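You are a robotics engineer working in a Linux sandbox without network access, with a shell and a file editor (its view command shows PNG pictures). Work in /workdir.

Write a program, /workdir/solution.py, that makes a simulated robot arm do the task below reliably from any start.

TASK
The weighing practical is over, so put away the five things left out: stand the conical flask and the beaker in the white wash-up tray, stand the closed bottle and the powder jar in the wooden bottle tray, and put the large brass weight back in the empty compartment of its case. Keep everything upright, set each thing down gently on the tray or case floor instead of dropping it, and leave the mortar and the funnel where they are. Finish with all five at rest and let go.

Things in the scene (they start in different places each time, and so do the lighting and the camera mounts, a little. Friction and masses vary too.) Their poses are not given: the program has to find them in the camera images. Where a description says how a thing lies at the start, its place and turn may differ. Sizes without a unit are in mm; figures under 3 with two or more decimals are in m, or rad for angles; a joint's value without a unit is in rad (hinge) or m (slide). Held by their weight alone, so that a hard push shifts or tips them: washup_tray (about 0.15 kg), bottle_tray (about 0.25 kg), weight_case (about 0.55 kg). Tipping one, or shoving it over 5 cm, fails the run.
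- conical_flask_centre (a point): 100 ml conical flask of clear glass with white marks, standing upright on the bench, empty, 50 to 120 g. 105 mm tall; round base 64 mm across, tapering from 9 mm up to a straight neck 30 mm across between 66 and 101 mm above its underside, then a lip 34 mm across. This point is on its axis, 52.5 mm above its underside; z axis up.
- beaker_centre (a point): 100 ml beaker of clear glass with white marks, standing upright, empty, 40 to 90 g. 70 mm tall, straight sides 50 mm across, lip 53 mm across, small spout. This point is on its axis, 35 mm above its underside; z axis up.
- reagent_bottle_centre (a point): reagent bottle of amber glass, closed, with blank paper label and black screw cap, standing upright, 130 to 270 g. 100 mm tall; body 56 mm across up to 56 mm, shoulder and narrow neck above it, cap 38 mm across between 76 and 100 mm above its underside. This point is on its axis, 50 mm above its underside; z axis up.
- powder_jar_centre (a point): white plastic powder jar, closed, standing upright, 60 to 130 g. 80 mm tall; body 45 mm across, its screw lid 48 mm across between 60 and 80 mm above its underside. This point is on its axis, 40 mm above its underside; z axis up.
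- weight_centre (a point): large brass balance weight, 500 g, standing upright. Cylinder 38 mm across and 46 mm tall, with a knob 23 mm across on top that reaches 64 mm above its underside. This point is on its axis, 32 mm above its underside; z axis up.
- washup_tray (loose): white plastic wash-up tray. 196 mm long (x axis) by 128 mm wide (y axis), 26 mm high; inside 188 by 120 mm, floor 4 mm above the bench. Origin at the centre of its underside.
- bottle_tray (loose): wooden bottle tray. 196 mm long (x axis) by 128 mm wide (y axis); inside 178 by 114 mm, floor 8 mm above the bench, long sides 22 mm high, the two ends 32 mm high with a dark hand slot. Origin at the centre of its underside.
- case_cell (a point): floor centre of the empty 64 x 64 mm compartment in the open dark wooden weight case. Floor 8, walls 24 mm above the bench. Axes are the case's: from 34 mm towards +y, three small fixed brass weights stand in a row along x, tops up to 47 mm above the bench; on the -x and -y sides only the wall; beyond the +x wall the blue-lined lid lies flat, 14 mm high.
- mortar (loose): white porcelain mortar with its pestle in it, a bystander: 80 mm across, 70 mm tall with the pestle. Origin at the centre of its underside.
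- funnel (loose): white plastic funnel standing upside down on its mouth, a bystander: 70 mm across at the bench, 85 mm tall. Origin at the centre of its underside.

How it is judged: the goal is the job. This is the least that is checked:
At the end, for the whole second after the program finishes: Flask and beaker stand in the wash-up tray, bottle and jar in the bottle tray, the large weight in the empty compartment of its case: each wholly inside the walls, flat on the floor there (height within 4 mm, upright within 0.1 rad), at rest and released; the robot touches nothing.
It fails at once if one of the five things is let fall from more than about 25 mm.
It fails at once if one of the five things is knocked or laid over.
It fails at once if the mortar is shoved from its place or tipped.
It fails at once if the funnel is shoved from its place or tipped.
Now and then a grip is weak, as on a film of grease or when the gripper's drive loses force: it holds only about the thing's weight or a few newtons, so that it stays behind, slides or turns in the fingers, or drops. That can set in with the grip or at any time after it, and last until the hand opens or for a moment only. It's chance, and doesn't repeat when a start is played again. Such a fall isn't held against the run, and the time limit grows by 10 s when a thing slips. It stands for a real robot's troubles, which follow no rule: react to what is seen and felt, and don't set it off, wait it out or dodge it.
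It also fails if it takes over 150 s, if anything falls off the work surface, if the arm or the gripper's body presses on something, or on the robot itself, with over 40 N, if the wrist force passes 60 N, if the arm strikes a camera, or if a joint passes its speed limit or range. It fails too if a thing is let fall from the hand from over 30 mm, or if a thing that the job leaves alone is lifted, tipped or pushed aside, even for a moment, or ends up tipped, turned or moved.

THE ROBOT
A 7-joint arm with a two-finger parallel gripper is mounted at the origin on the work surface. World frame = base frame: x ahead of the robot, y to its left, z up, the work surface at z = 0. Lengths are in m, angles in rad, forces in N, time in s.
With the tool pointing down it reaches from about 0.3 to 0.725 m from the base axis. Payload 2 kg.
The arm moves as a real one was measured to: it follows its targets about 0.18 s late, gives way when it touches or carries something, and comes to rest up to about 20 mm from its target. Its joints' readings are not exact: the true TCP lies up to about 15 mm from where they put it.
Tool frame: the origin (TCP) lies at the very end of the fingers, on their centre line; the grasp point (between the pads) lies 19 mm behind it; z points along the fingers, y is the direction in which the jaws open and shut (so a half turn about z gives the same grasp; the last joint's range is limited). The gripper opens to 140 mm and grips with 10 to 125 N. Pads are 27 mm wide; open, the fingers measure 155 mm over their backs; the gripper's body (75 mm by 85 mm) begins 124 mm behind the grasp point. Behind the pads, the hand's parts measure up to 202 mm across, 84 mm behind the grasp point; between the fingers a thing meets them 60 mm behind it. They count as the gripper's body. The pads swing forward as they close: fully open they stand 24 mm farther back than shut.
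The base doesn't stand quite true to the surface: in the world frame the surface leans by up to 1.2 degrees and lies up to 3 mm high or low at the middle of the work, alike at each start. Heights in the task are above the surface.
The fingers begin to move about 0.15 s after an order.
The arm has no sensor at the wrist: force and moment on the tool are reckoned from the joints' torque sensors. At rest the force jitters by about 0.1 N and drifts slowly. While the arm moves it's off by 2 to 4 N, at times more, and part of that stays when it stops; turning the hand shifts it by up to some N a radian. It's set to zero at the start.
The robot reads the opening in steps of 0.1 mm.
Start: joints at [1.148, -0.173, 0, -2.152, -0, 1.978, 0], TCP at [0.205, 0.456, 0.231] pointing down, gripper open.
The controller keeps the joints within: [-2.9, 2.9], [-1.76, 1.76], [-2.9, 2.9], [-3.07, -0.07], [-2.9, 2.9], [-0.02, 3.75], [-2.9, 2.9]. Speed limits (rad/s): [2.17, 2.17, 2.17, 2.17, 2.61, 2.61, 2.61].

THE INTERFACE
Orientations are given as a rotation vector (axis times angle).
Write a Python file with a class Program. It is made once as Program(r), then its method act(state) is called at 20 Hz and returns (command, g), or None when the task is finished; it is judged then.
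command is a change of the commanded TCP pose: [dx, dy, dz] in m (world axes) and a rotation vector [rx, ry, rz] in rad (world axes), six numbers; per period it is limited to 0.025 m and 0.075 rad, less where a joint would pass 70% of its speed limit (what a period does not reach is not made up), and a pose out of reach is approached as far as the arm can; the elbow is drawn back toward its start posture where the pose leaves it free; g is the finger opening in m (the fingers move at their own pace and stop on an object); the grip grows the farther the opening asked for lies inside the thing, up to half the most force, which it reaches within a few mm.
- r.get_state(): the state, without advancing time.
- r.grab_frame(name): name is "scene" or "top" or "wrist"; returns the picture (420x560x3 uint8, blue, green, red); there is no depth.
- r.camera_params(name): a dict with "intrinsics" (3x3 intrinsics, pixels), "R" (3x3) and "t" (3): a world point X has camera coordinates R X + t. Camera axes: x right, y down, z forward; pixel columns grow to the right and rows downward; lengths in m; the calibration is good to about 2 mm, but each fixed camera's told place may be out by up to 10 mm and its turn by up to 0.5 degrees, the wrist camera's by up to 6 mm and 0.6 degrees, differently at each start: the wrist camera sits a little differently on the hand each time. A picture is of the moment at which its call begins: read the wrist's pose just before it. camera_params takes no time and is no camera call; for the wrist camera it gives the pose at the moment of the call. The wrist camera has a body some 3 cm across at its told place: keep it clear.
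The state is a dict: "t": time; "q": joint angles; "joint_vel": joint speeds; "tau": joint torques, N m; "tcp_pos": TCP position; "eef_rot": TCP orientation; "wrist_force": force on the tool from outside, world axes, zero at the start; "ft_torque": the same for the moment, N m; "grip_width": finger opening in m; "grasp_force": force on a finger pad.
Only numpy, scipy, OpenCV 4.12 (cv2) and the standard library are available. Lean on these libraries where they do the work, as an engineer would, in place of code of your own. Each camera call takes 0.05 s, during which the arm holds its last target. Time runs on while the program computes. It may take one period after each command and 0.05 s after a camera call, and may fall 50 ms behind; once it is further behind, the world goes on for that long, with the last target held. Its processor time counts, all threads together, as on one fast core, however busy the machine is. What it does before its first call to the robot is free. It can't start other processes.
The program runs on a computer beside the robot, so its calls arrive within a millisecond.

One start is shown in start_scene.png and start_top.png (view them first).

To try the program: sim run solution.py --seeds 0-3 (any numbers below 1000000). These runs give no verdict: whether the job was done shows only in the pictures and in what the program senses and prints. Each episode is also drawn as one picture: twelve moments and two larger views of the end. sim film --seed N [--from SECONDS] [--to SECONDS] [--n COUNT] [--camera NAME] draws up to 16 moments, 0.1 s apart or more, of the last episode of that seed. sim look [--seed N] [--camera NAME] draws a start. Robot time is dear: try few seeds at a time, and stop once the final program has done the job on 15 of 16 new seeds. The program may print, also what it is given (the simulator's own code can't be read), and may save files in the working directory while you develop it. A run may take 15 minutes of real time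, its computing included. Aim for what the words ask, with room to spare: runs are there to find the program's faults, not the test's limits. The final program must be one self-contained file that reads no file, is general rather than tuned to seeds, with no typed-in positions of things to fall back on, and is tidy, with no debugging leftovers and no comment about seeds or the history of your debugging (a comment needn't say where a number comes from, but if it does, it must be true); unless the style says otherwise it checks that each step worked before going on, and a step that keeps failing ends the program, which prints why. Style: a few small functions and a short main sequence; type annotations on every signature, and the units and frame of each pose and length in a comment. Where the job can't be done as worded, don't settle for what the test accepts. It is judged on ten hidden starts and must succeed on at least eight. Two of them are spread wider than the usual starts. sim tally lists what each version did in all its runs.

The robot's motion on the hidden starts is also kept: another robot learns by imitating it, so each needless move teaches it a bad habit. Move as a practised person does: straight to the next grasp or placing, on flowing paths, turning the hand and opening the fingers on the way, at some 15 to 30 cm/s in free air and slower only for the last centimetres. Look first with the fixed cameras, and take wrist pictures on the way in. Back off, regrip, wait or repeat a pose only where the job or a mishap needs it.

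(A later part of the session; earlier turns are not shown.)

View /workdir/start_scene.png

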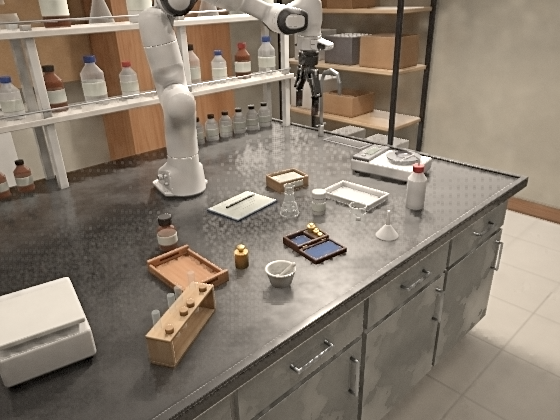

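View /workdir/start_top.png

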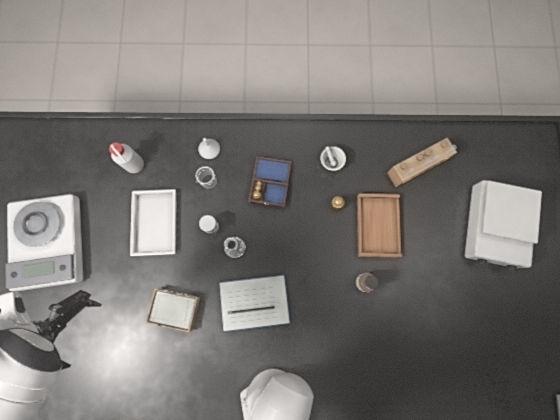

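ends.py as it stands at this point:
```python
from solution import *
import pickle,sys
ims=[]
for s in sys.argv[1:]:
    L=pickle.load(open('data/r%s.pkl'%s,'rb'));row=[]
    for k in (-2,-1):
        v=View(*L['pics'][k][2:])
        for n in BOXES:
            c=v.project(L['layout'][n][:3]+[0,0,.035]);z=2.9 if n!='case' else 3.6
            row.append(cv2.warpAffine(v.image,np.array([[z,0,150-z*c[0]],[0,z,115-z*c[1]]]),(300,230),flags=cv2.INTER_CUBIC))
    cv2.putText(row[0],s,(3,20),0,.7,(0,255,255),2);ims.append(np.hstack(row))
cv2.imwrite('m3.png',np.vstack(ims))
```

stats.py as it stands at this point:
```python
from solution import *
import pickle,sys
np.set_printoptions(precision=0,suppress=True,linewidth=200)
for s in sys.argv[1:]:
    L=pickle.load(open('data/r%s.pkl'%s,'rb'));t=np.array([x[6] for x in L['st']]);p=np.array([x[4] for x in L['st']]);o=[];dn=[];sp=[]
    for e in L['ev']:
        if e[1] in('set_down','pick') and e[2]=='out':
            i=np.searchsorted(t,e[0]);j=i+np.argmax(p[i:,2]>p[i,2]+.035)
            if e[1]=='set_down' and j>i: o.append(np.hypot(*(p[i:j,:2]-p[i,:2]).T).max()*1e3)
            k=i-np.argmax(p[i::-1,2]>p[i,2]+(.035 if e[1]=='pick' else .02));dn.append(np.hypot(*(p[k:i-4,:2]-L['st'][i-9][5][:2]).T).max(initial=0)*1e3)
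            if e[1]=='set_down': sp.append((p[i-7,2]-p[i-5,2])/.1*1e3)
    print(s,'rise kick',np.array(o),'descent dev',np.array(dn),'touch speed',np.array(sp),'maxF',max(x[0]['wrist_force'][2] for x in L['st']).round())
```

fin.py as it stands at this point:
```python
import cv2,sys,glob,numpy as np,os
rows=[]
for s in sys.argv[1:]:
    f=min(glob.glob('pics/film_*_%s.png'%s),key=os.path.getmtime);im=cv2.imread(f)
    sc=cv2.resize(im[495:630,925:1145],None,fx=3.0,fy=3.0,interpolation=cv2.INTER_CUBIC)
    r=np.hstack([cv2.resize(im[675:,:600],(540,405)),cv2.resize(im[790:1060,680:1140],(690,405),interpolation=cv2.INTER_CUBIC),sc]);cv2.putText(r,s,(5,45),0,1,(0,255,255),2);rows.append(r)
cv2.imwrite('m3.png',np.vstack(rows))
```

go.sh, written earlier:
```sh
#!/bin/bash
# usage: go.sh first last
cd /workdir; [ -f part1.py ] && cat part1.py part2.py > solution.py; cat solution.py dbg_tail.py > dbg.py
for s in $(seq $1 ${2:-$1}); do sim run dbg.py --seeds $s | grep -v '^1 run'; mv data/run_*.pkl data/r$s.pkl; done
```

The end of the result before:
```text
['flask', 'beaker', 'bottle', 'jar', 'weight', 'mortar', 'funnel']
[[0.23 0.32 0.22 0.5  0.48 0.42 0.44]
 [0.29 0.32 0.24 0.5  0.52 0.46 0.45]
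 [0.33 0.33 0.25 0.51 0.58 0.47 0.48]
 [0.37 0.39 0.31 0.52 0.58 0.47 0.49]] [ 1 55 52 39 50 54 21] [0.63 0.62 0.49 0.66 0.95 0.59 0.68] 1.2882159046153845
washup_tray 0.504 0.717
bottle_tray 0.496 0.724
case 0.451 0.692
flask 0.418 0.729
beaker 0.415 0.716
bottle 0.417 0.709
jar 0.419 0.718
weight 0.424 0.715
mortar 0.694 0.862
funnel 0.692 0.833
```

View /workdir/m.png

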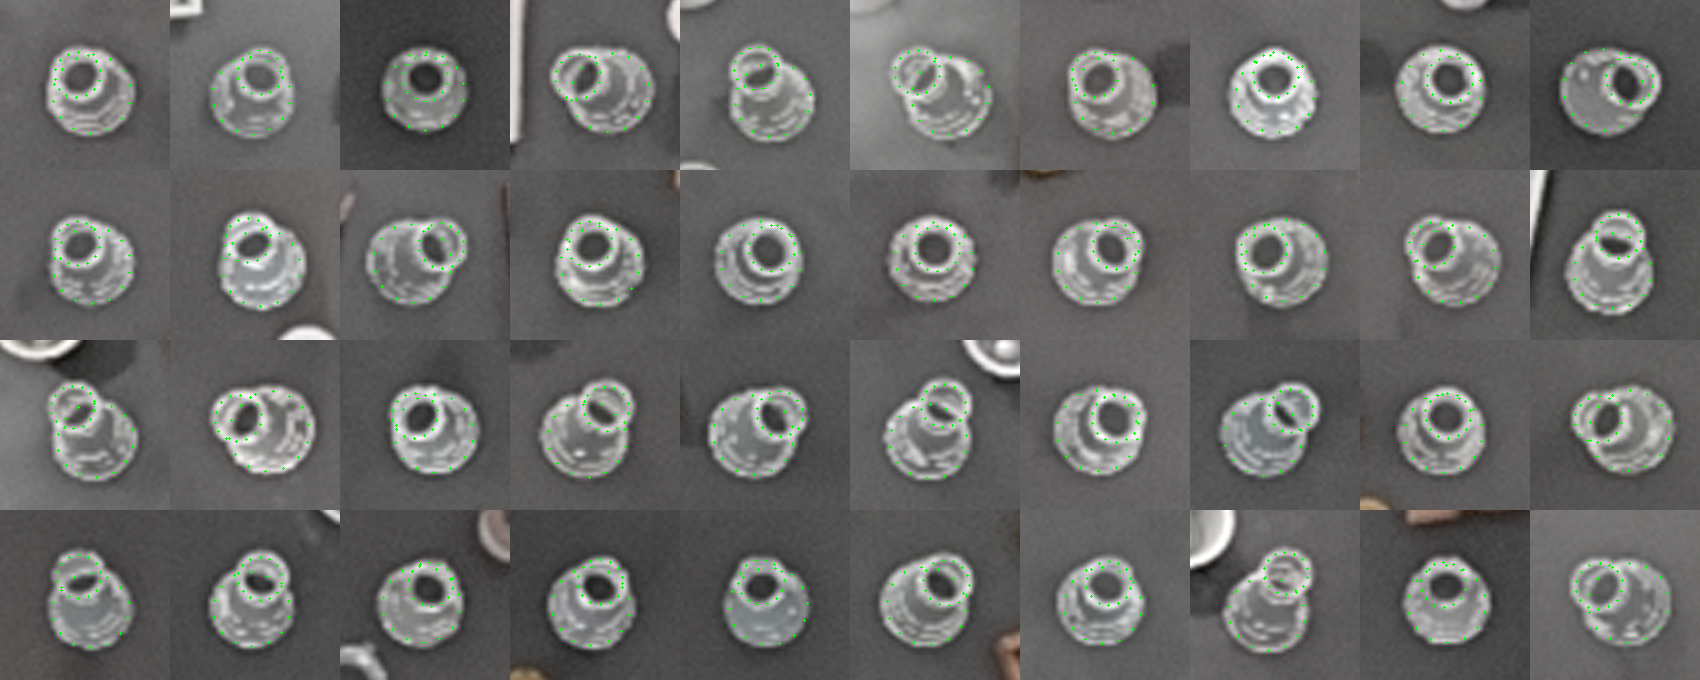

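```bash
cd /workdir && ./go.sh 106; ./go.sh 61; python3 ends.py 106 61; python3 stats.py 106 61
```

View /workdir/m3.png

```text
seed 106: ran (42.08 s, 1.18 s of it while the program computed)
  peaks (forces smoothed over 0.04 s; joint_speed as a share of its limit): {'wrist_N': 8.76, 'joint_speed': 0.41}
  printed:
    4.78 bottle yaw 1.12 held [  0.7   0.  -75. ] w 34.9 off [9.3 0.6 6.2] err [-0.1 -0.8  2.9  0.2]
    9.18      touch [ 0.6  0.4 -3.7 -0.4] yaw 1.02 minforce 62
    12.47 weight yaw 1.24 held [  0.4  -0.  -27.9] w 34.4 off [ 5.7 -6.8  1.8] err [-0.2 -0.4  3.8  3.9]
    15.78      touch [ 1.4 -0.1  3.4  0.4] yaw 1.20 minforce 66
    19.07 jar yaw -0.09 held [  2.6  -0.  -46.4] w 45.7 off [ 6.1 -2.3  1.8] err [-2.6  0.5  3.2 -1. ]
    faded
    23.48      touch [ 0.9  1.5 -0.3  1.6] yaw -0.11 minforce 66
    26.73 beaker yaw -0.18 held [  0.6  -0.  -36.9] w 48.7 off [ 6.1 -6.1  1.9] err [-0.5  0.6  3.2  0.5]
    31.43      touch [2.2 1.1 5.  3.7] yaw -0.24 minforce 62
    35.12 flask yaw -0.22 held [  0.2   0.  -72.5] w 29.4 off [ 9.6 -6.1  1.9] err [-0.4 -0.7  3.3 -0.8]
    39.77      touch [1.9 0.1 1.1 0.9] yaw -0.12 minforce 66
    mount [ 0.4  0.3 -3.8 -0.1]
seed 106 drawn, picture: /workdir/pics/film_99_106.png
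seed 61: ran (40.02 s, 1.22 s of it while the program computed)
  peaks (forces smoothed over 0.04 s; joint_speed as a share of its limit): {'wrist_N': 7.35, 'joint_speed': 0.49}
  printed:
    5.07 bottle yaw 1.00 held [ -1.   -0.  -74.6] w 34.9 off [9.6 4.8 8. ] err [-0.7  1.7  2.5 -0.5]
    10.32      touch [-0.5 -0.1 -2.6 -0.5] yaw 0.94 minforce 63
    14.07 jar yaw 0.19 held [  0.5  -0.  -45.7] w 45.7 off [ 3.8 -3.5  0.7] err [-0.5  0.2  2.5  0.1]
    17.22      touch [ 0.8 -0.2 -4.4 -0.3] yaw 0.16 minforce 62
    20.72 flask yaw 0.14 held [  0.5   0.  -72.1] w 29.1 off [ 4.4 -6.1  3. ] err [-0.5 -0.1  2.8  1.1]
    24.17      touch [2.6 2.  4.8 3.1] yaw 0.13 minforce 62
    27.82 beaker yaw -1.22 held [  0.2   0.  -36.7] w 49.0 off [ 5.7 -2.7  4.9] err [-2.7 -0.8  3.  -0.5]
    31.07      touch [ 3.5  2.1 -2.3  1.5] yaw -0.16 minforce 62
    34.22 weight yaw 0.57 held [  0.8  -0.  -26.5] w 34.4 off [3.1 1.  6.4] err [-1.1  0.2  2.5  1.4]
    37.72      touch [ 1.6 -0.3  2.7  1. ] yaw 1.28 minforce 63
    mount [3.6 3.4 0.9 0.5]
seed 61 drawn, picture: /workdir/pics/film_100_61.png
106 rise kick [2. 3. 3. 4. 3.] descent dev [2. 2. 3. 2. 4. 3. 4. 4. 4. 2.] touch speed [25.  3. 24. 29. -0.] maxF 14.0
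61 rise kick [3. 5. 2. 2. 4.] descent dev [3. 3. 4. 3. 4. 4. 5. 4. 6. 3.] touch speed [28.  5. 29. 21. 23.] maxF 11.0
```

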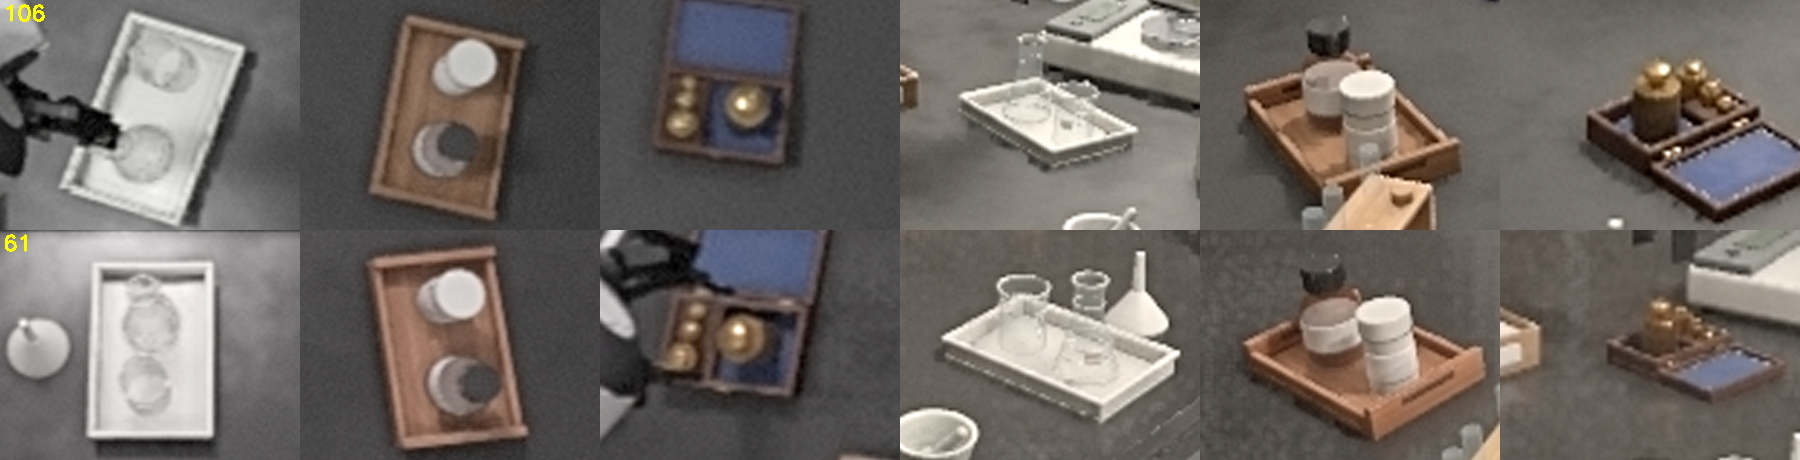

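```bash
cd /workdir && python3 -c "
import pickle;L=pickle.load(open('data/r106.pkl','rb'));print([round(x[0]['grasp_force']) for x in L['st'] if 19<x[6]<22])"; md5sum solution.py; sim run solution.py --seeds 200-203 | grep -v drawn; python3 fin.py 200 201 202 203
```

View /workdir/m3.png

```text
[0, 62, 62, 62, 62, 62, 62, 62, 62, 62, 62, 62, 62, 62, 62, 62, 62, 62, 62, 62, 62, 62, 62, 62, 62, 62, 10, 66, 66, 66, 66, 66, 66, 66, 66, 66, 66, 66, 66, 66, 66, 66, 66, 66, 66, 66, 66, 66, 66, 66, 66, 66, 66, 66]
3f892cfbbd247e5ee5a236e486a4fc52  solution.py
seed 200: ran (41.74 s, 1.14 s of it while the program computed)
  peaks (forces smoothed over 0.04 s; joint_speed as a share of its limit): {'wrist_N': 8.49, 'joint_speed': 0.43}
  printed:
    At 17.7 s the grip on the weight went weak.
    At 30.0 s the grip on the beaker went weak.
seed 201: ran (40.51 s, 1.16 s of it while the program computed)
  peaks (forces smoothed over 0.04 s; joint_speed as a share of its limit): {'wrist_N': 8.55, 'joint_speed': 0.51}
seed 202: ran (36.36 s, 1.16 s of it while the program computed)
  peaks (forces smoothed over 0.04 s; joint_speed as a share of its limit): {'wrist_N': 7.67, 'joint_speed': 0.53}
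  printed:
    At 12.3 s the grip on the flask went weak.
seed 203: ran (40.6 s, 1.15 s of it while the program computed)
  peaks (forces smoothed over 0.04 s; joint_speed as a share of its limit): {'wrist_N': 8.78, 'joint_speed': 0.43}
  printed:
    At 26.4 s the grip on the weight went weak.
4 run
```

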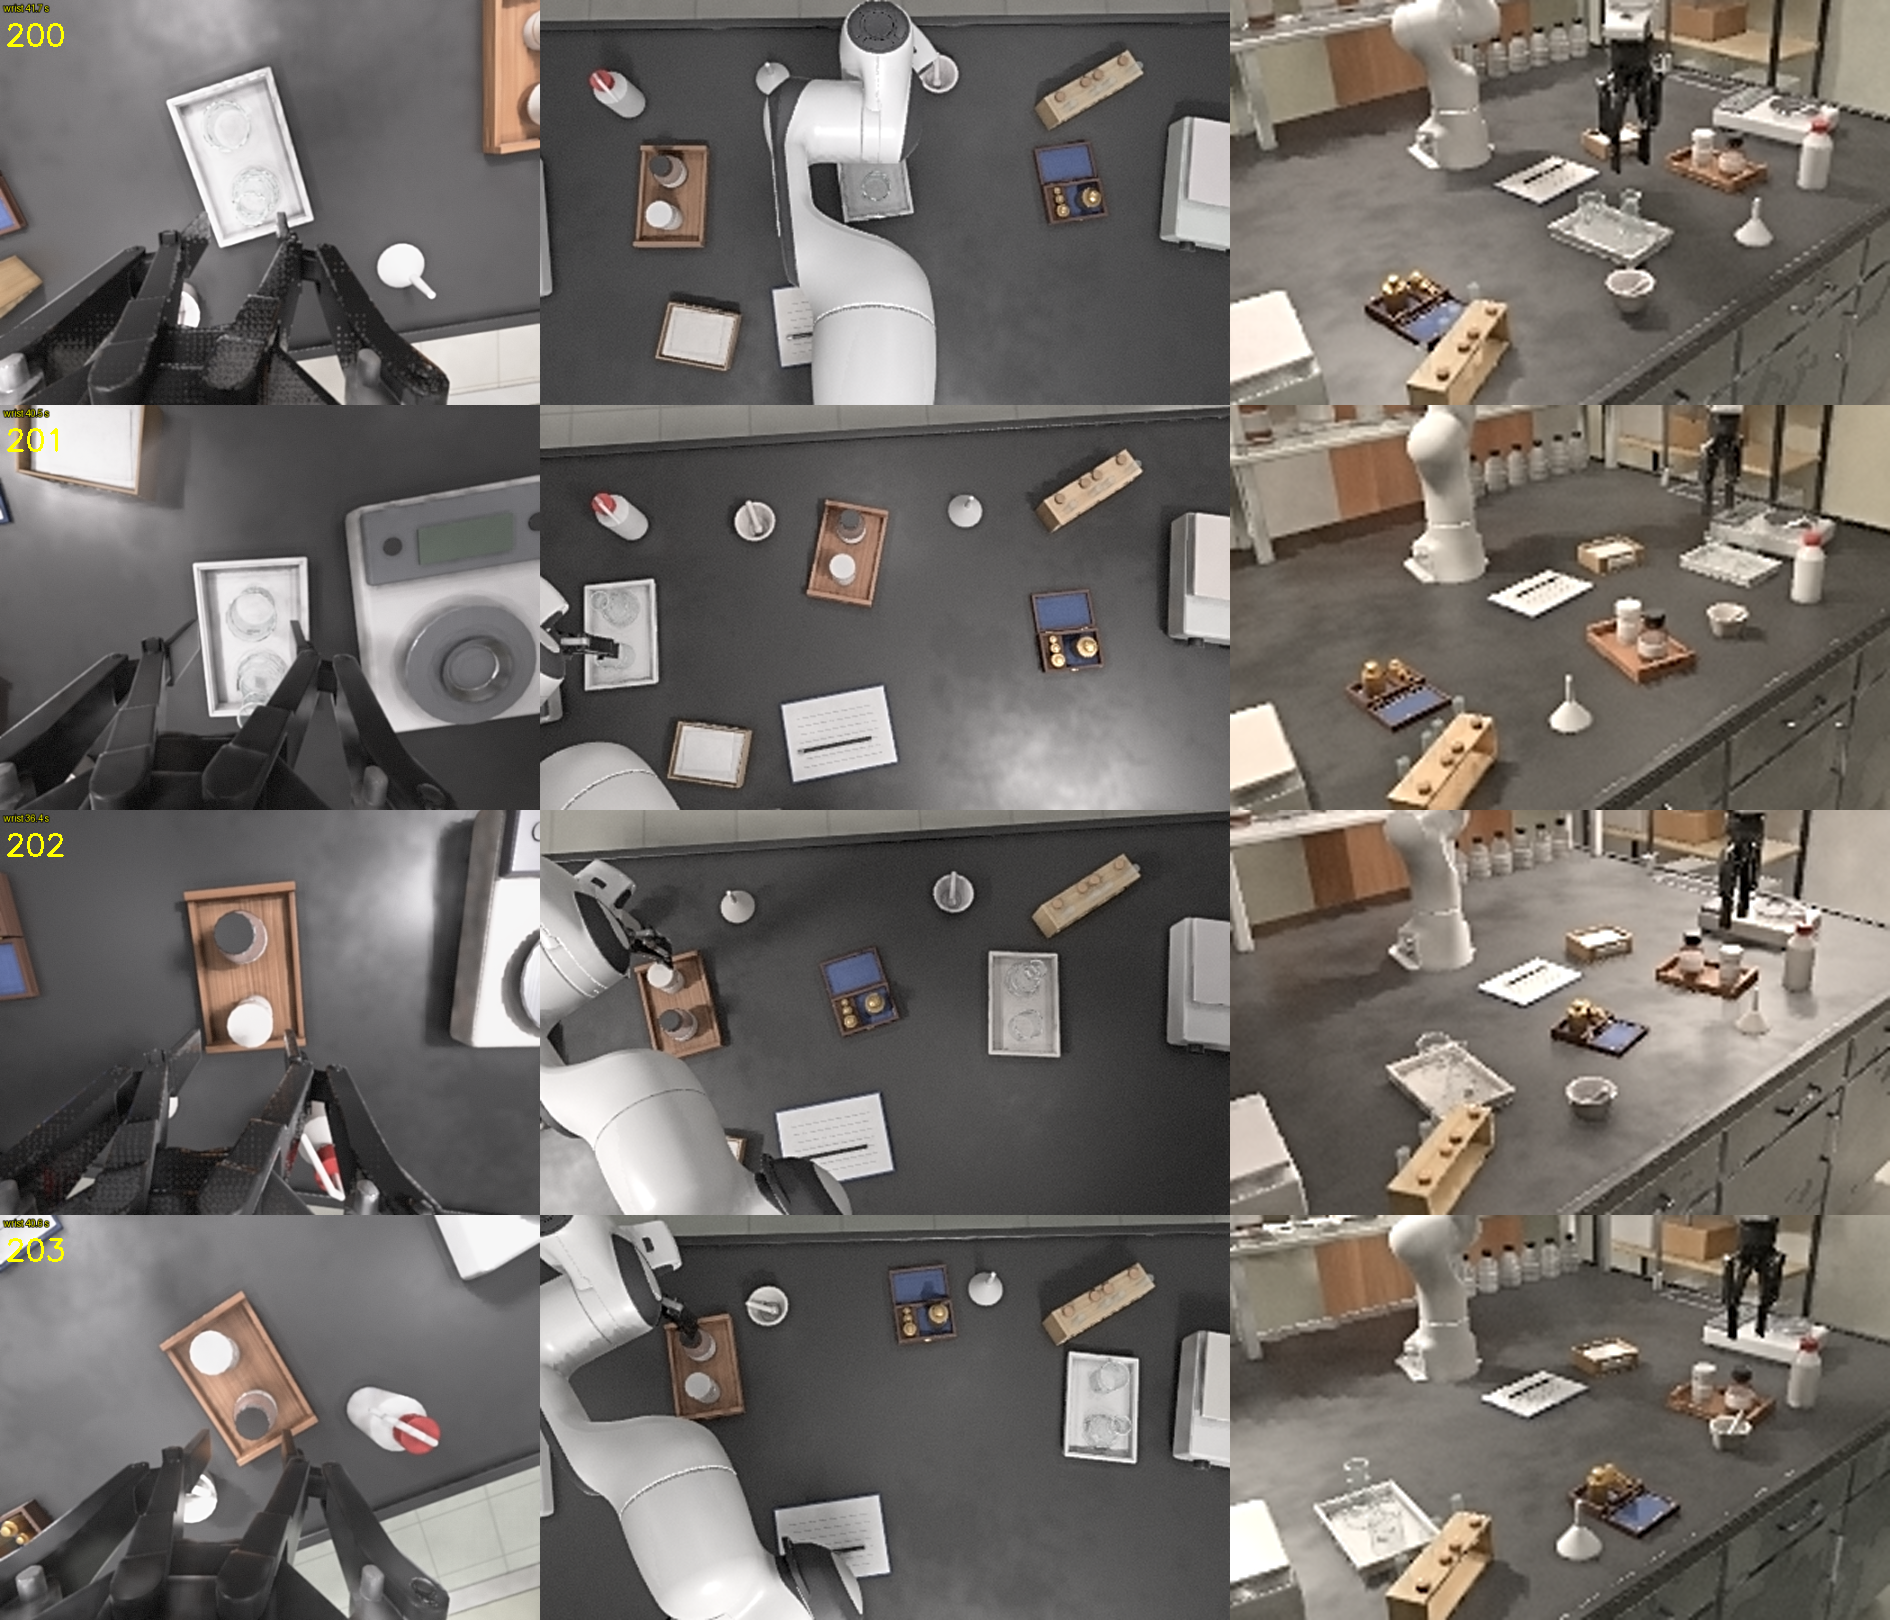

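```bash
cd /workdir && sim run solution.py --seeds 204-207 | grep -v drawn; python3 fin.py 204 205 206 207
```

View /workdir/m3.png

```text
seed 204: ran (42.95 s, 1.2 s of it while the program computed)
  peaks (forces smoothed over 0.04 s; joint_speed as a share of its limit): {'wrist_N': 10.1, 'joint_speed': 0.48}
seed 205: ran (38.75 s, 1.2 s of it while the program computed)
  peaks (forces smoothed over 0.04 s; joint_speed as a share of its limit): {'wrist_N': 7.24, 'joint_speed': 0.44}
seed 206: ran (38.75 s, 1.2 s of it while the program computed)
  peaks (forces smoothed over 0.04 s; joint_speed as a share of its limit): {'wrist_N': 8.82, 'joint_speed': 0.46}
seed 207: ran (41.49 s, 1.19 s of it while the program computed)
  peaks (forces smoothed over 0.04 s; joint_speed as a share of its limit): {'wrist_N': 8.19, 'joint_speed': 0.51}
4 run
```

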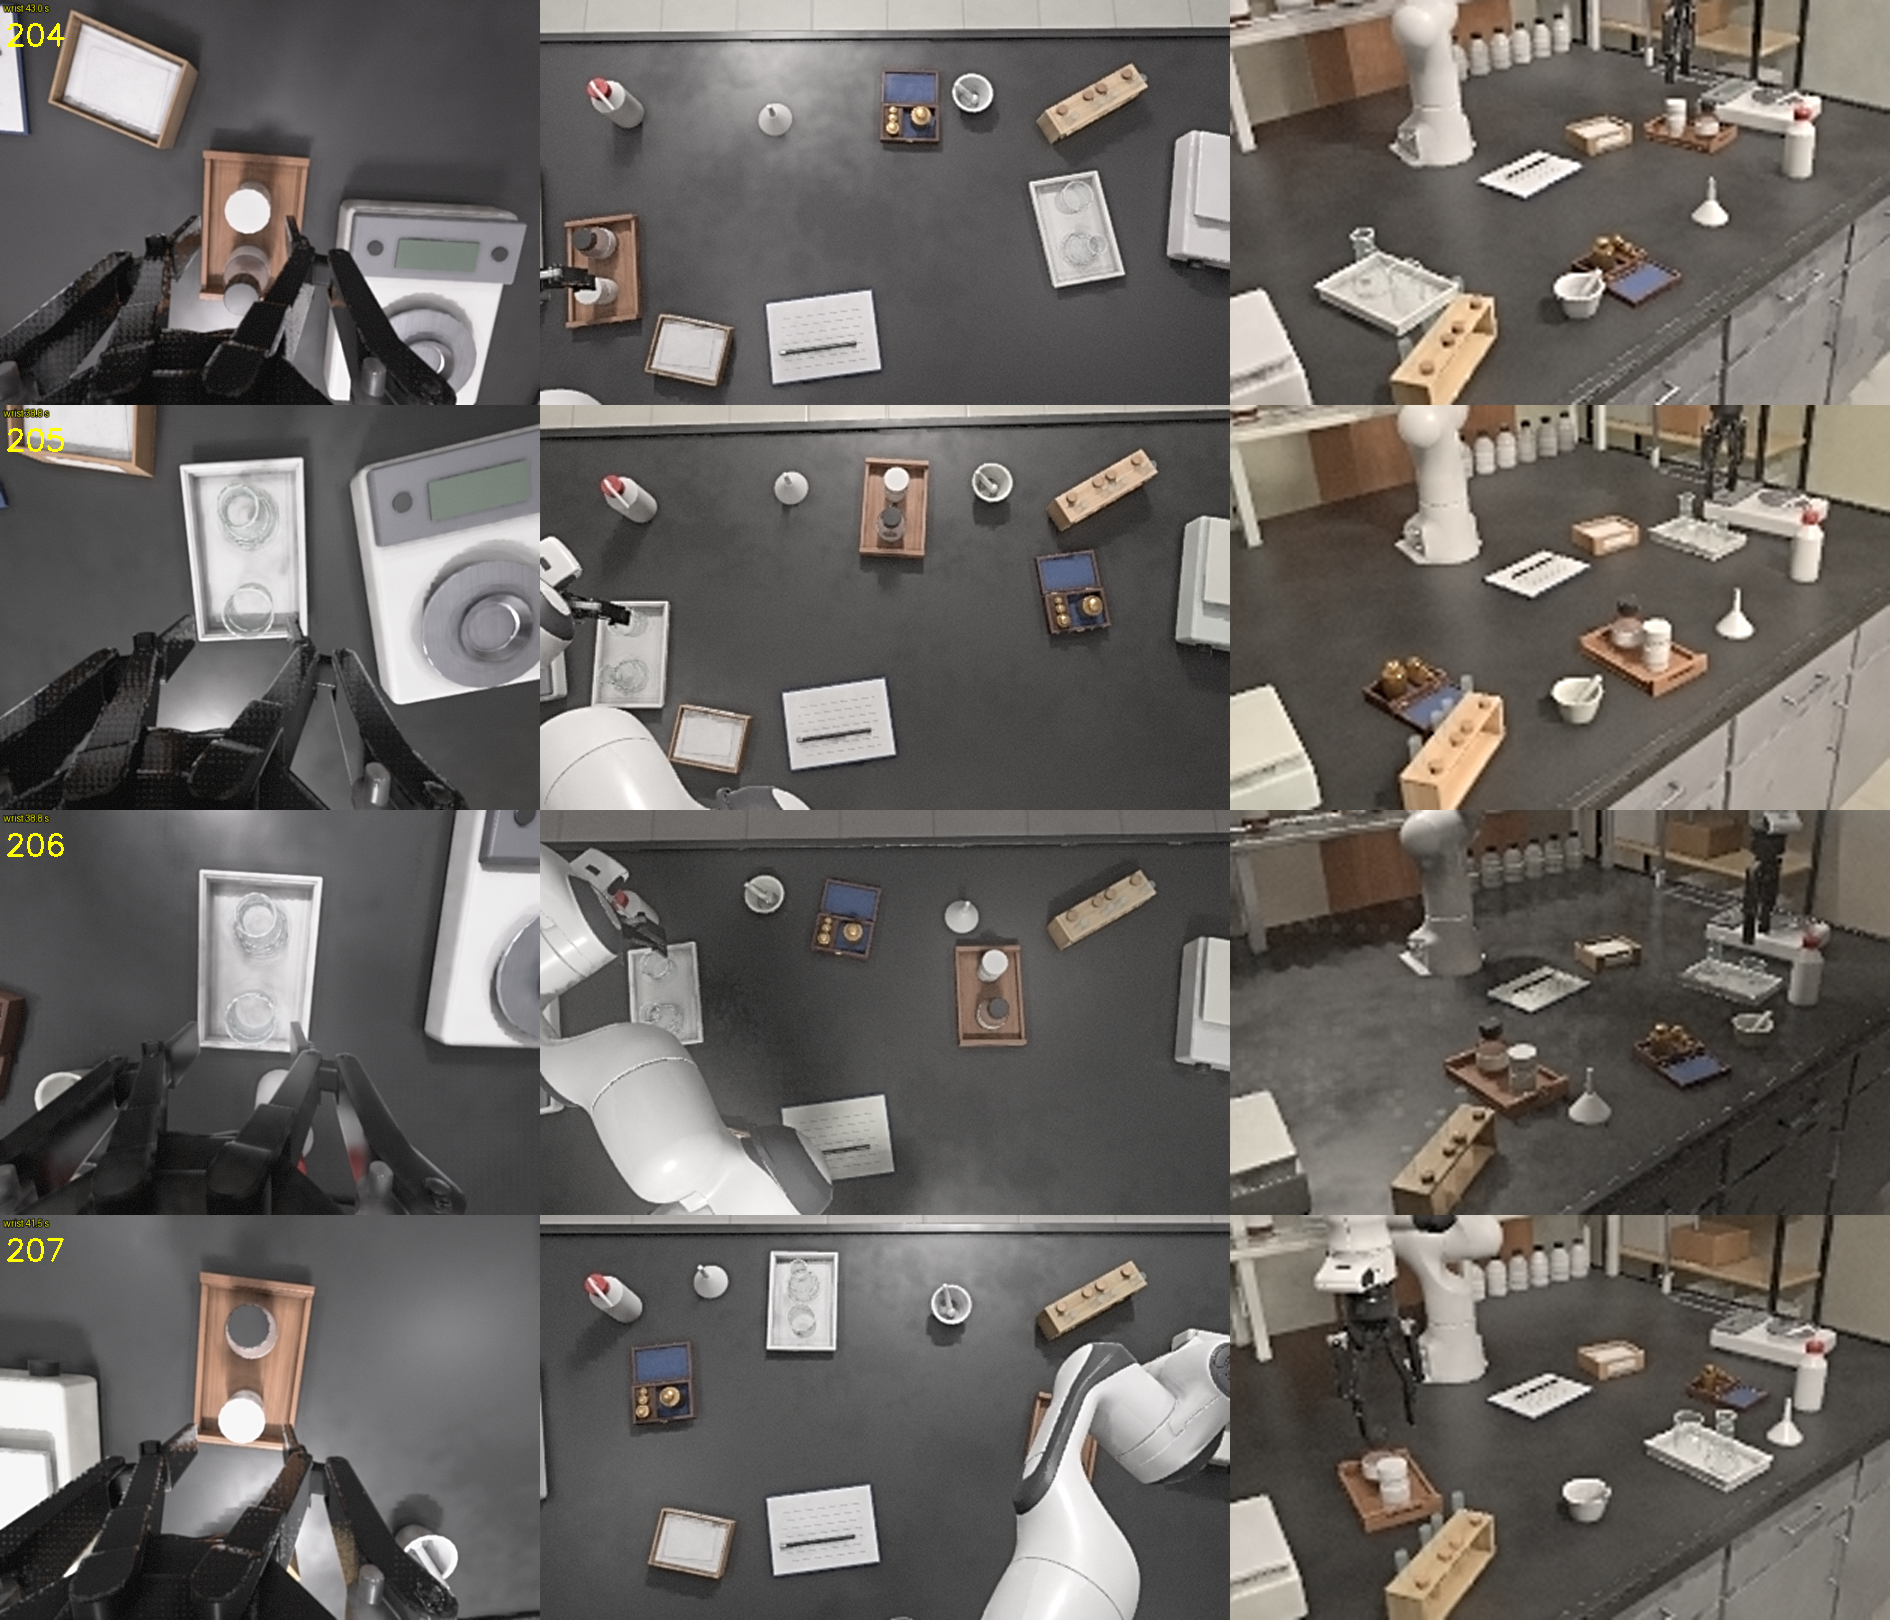

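```bash
cd /workdir && sim run solution.py --seeds 208-211 | grep -v drawn; python3 fin.py 208 209 210 211
```

View /workdir/m3.png

```text
seed 208: ran (42.12 s, 1.27 s of it while the program computed)
  peaks (forces smoothed over 0.04 s; joint_speed as a share of its limit): {'wrist_N': 8.12, 'joint_speed': 0.34}
  printed:
    At 5.7 s the grip on the jar went weak.
    At 16.5 s the grip on the bottle went weak.
seed 209: ran (39.32 s, 1.22 s of it while the program computed)
  peaks (forces smoothed over 0.04 s; joint_speed as a share of its limit): {'wrist_N': 7.67, 'joint_speed': 0.47}
  printed:
    At 5.2 s the grip on the jar went weak.
    At 32.7 s the grip on the bottle went weak.
seed 210: ran (41.43 s, 1.23 s of it while the program computed)
  peaks (forces smoothed over 0.04 s; joint_speed as a share of its limit): {'wrist_N': 9.89, 'joint_speed': 0.41}
seed 211: ran (37.42 s, 1.17 s of it while the program computed)
  peaks (forces smoothed over 0.04 s; joint_speed as a share of its limit): {'wrist_N': 8.03, 'joint_speed': 0.5}
4 run
```

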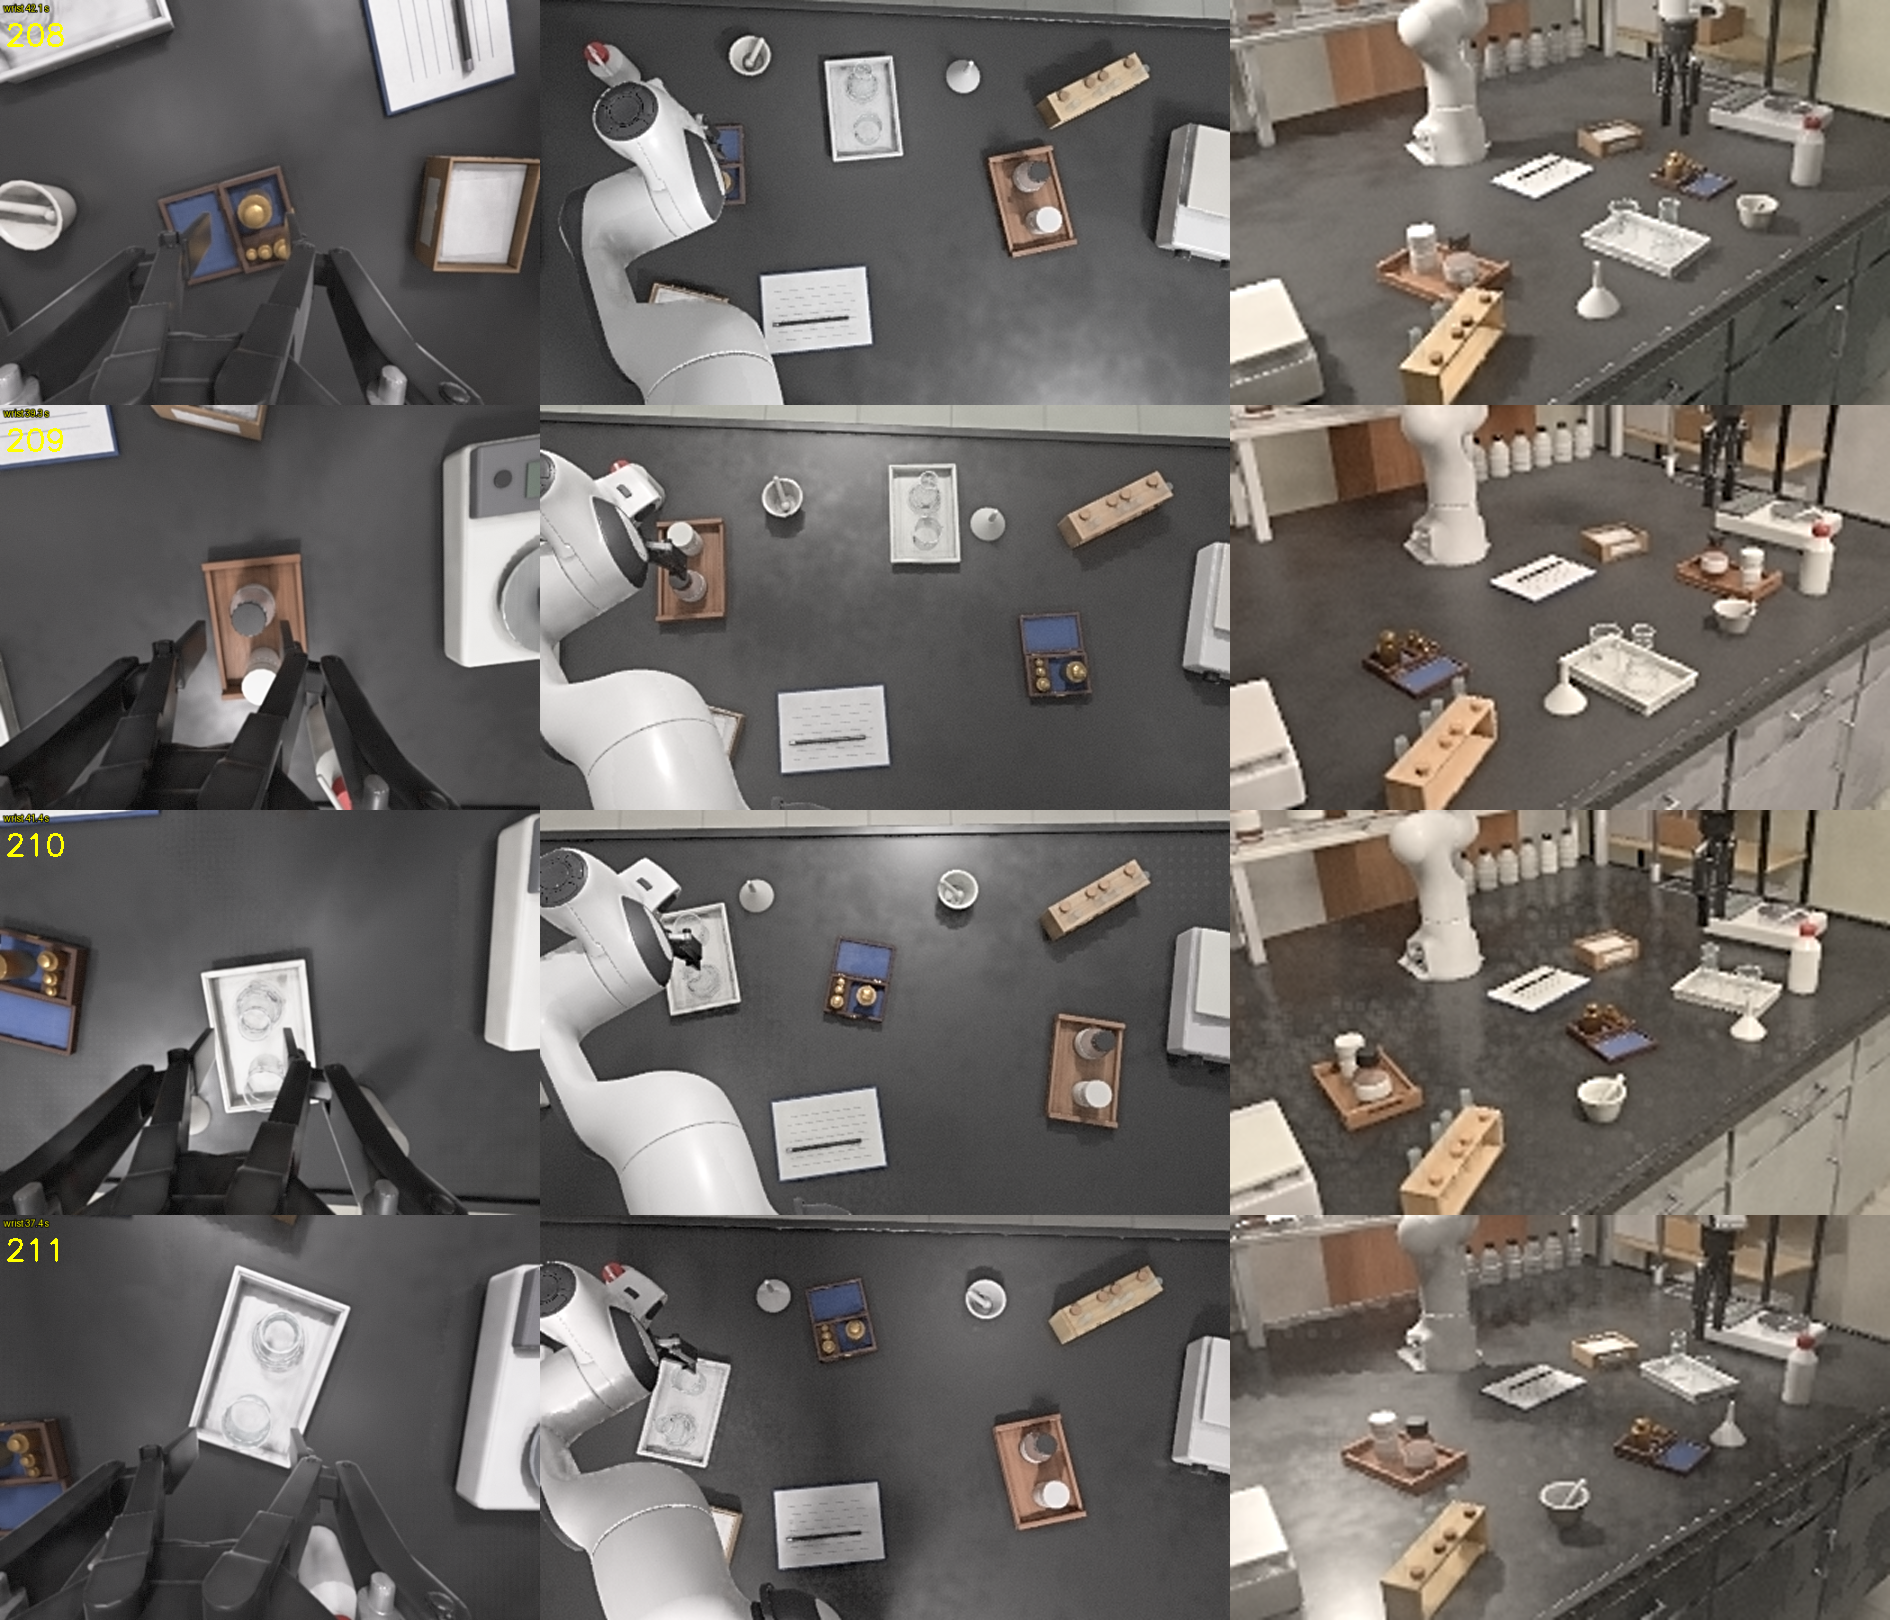

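```bash
cd /workdir && python3 - <<'EOF'
import pickle,glob,numpy as np
n=0
for f in sorted(glob.glob('data/r*.pkl')):
    L=pickle.load(open(f,'rb'));F=np.array([x[0]['grasp_force'] for x in L['st']]);G=np.array([x[3] for x in L['st']])
    for i in np.where((F[1:]>45)&(F[:-1]<=45)&(np.r_[[1]*6,F[:-7]]<1))[0]+1:
        n+=1;w=F[i:i+20]
        if w.min()<52: print(f,F[i-2:i+24].round().astype(int).tolist())
print(n)
EOF
sim run solution.py --seeds 212-215 | grep -v drawn; python3 fin.py 212 213 214 215; sim tally | tail -5; md5sum solution.py
```

View /workdir/m3.png

```text
data/r10.pkl [0, 0, 59, 59, 59, 59, 65, 39, 28, 27, 26, 26, 26, 26, 26, 26, 26, 26, 26, 26, 26, 26, 26, 26, 26, 26]
data/r12.pkl [0, 2, 62, 62, 62, 62, 62, 24, 21, 20, 20, 20, 20, 20, 20, 20, 20, 20, 20, 20, 20, 20, 20, 20, 20, 20]
data/r12.pkl [0, 0, 63, 63, 63, 63, 63, 63, 63, 48, 46, 45, 45, 45, 45, 45, 45, 45, 45, 45, 45, 45, 45, 45, 45, 45]
data/r13.pkl [0, 0, 63, 63, 64, 64, 64, 31, 10, 8, 8, 8, 8, 8, 8, 8, 8, 8, 8, 8, 8, 8, 8, 8, 8, 8]
data/r13.pkl [0, 0, 62, 62, 62, 61, 52, 15, 9, 8, 8, 8, 8, 8, 8, 8, 8, 8, 8, 8, 8, 8, 8, 8, 8, 8]
data/r14.pkl [0, 0, 62, 61, 62, 61, 61, 42, 27, 25, 25, 25, 25, 25, 25, 25, 25, 25, 25, 25, 25, 25, 25, 25, 25, 25]
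data/r16.pkl [0, 0, 61, 61, 61, 61, 56, 34, 7, 5, 5, 5, 5, 5, 5, 5, 5, 5, 5, 5, 5, 5, 5, 5, 5, 5]
data/r22.pkl [0, 0, 64, 65, 64, 64, 0, 0, 0, 0, 0, 0, 0, 0, 0, 0, 0, 0, 0, 0, 0, 0, 0, 0, 0, 0]
data/r22.pkl [0, 0, 64, 66, 64, 64, 64, 31, 13, 11, 11, 11, 11, 11, 11, 11, 11, 11, 11, 11, 0, 0, 0, 0, 0, 3]
data/r22.pkl [0, 0, 62, 62, 62, 62, 0, 0, 0, 0, 0, 0, 0, 0, 0, 0, 0, 0, 0, 0, 0, 0, 0, 0, 0, 0]
data/r22.pkl [0, 0, 61, 61, 61, 61, 0, 0, 0, 0, 0, 0, 0, 0, 0, 0, 0, 0, 0, 0, 0, 0, 0, 0, 0, 0]
data/r7.pkl [0, 0, 62, 62, 62, 62, 60, 22, 14, 13, 13, 13, 13, 13, 13, 13, 13, 13, 13, 13, 13, 13, 13, 13, 13, 13]
124
seed 212: ran (42.68 s, 1.13 s of it while the program computed)
  peaks (forces smoothed over 0.04 s; joint_speed as a share of its limit): {'wrist_N': 7.6, 'joint_speed': 0.39}
seed 213: ran (38.9 s, 1.25 s of it while the program computed)
  peaks (forces smoothed over 0.04 s; joint_speed as a share of its limit): {'wrist_N': 8.83, 'joint_speed': 0.4}
seed 214: ran (39.31 s, 1.21 s of it while the program computed)
  peaks (forces smoothed over 0.04 s; joint_speed as a share of its limit): {'wrist_N': 7.32, 'joint_speed': 0.42}
  printed:
    At 25.6 s the grip on the beaker went weak.
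seed 215: ran (40.33 s, 1.18 s of it while the program computed)
  peaks (forces smoothed over 0.04 s; joint_speed as a share of its limit): {'wrist_N': 9.38, 'joint_speed': 0.34}
  printed:
    At 34.2 s the grip on the beaker went weak.
4 run
version 9, dbg.py: 3 runs, on seeds 19-21; peak wrist force 11 N, highest fall 0 mm, largest shift of a thing to be left alone 0 mm
version 10, inj.py: 1 runs, on seeds 22; peak wrist force 9 N, highest fall 6 mm, largest shift of a thing to be left alone 0 mm
version 11, solution.py: 8 runs, on seeds 100-107; peak wrist force 23 N, highest fall 17 mm, largest shift of a thing to be left alone 0 mm
version 12, dbg.py: 2 runs, on seeds 61,106; peak wrist force 9 N, highest fall 0 mm, largest shift of a thing to be left alone 0 mm
version 13, solution.py as it stands: 16 runs, on seeds 200-215; peak wrist force 10 N, highest fall 0 mm, largest shift of a thing to be left alone 0 mm
3f892cfbbd247e5ee5a236e486a4fc52  solution.py
```

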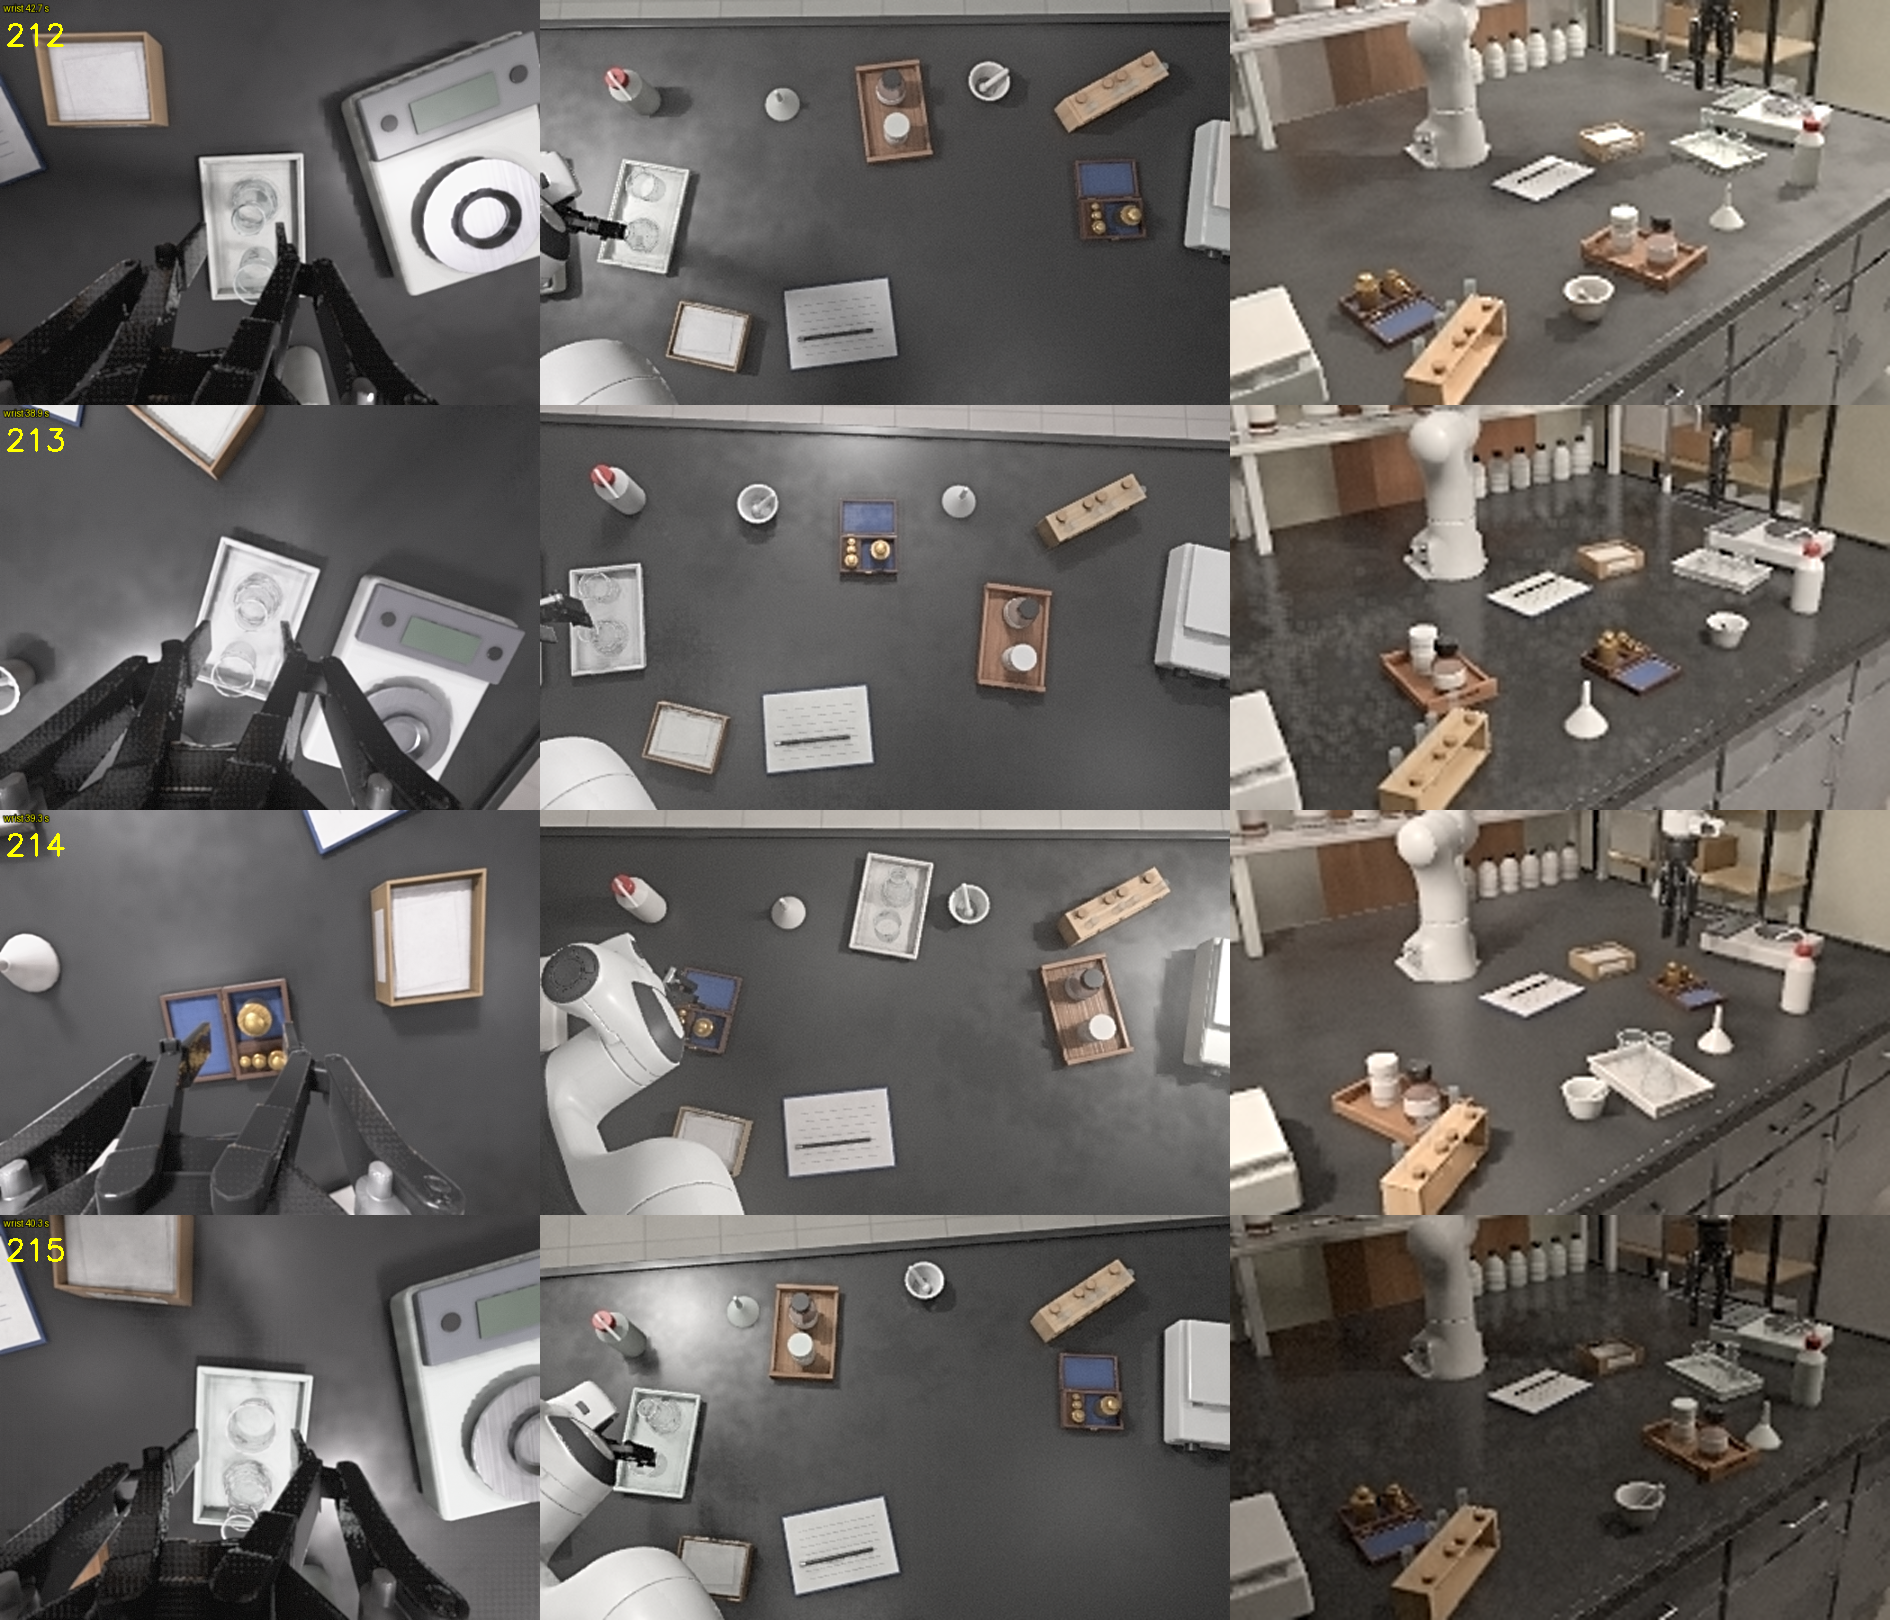

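```bash
cd /workdir && grep -niE 'seed|debug|todo|open\(|pickle' solution.py; wc -l solution.py; grep -n 'print(' solution.py; mkdir -p dev && for f in *.py *.bak *.sh *.pkl m*.png; do [ "$f" = solution.py ] || mv "$f" dev/; done; ls; md5sum solution.py
```

```text
1133 solution.py
1101:                print(f"At {self.arm.state['t']:.1f} s {mishap}.")
1132:            print(f"Stopped: {mishap}.")
beaker.png
data
dev
flask.png
pics
plant.npy
solution.py
start_scene.png
start_top.png
3f892cfbbd247e5ee5a236e486a4fc52  solution.py
```

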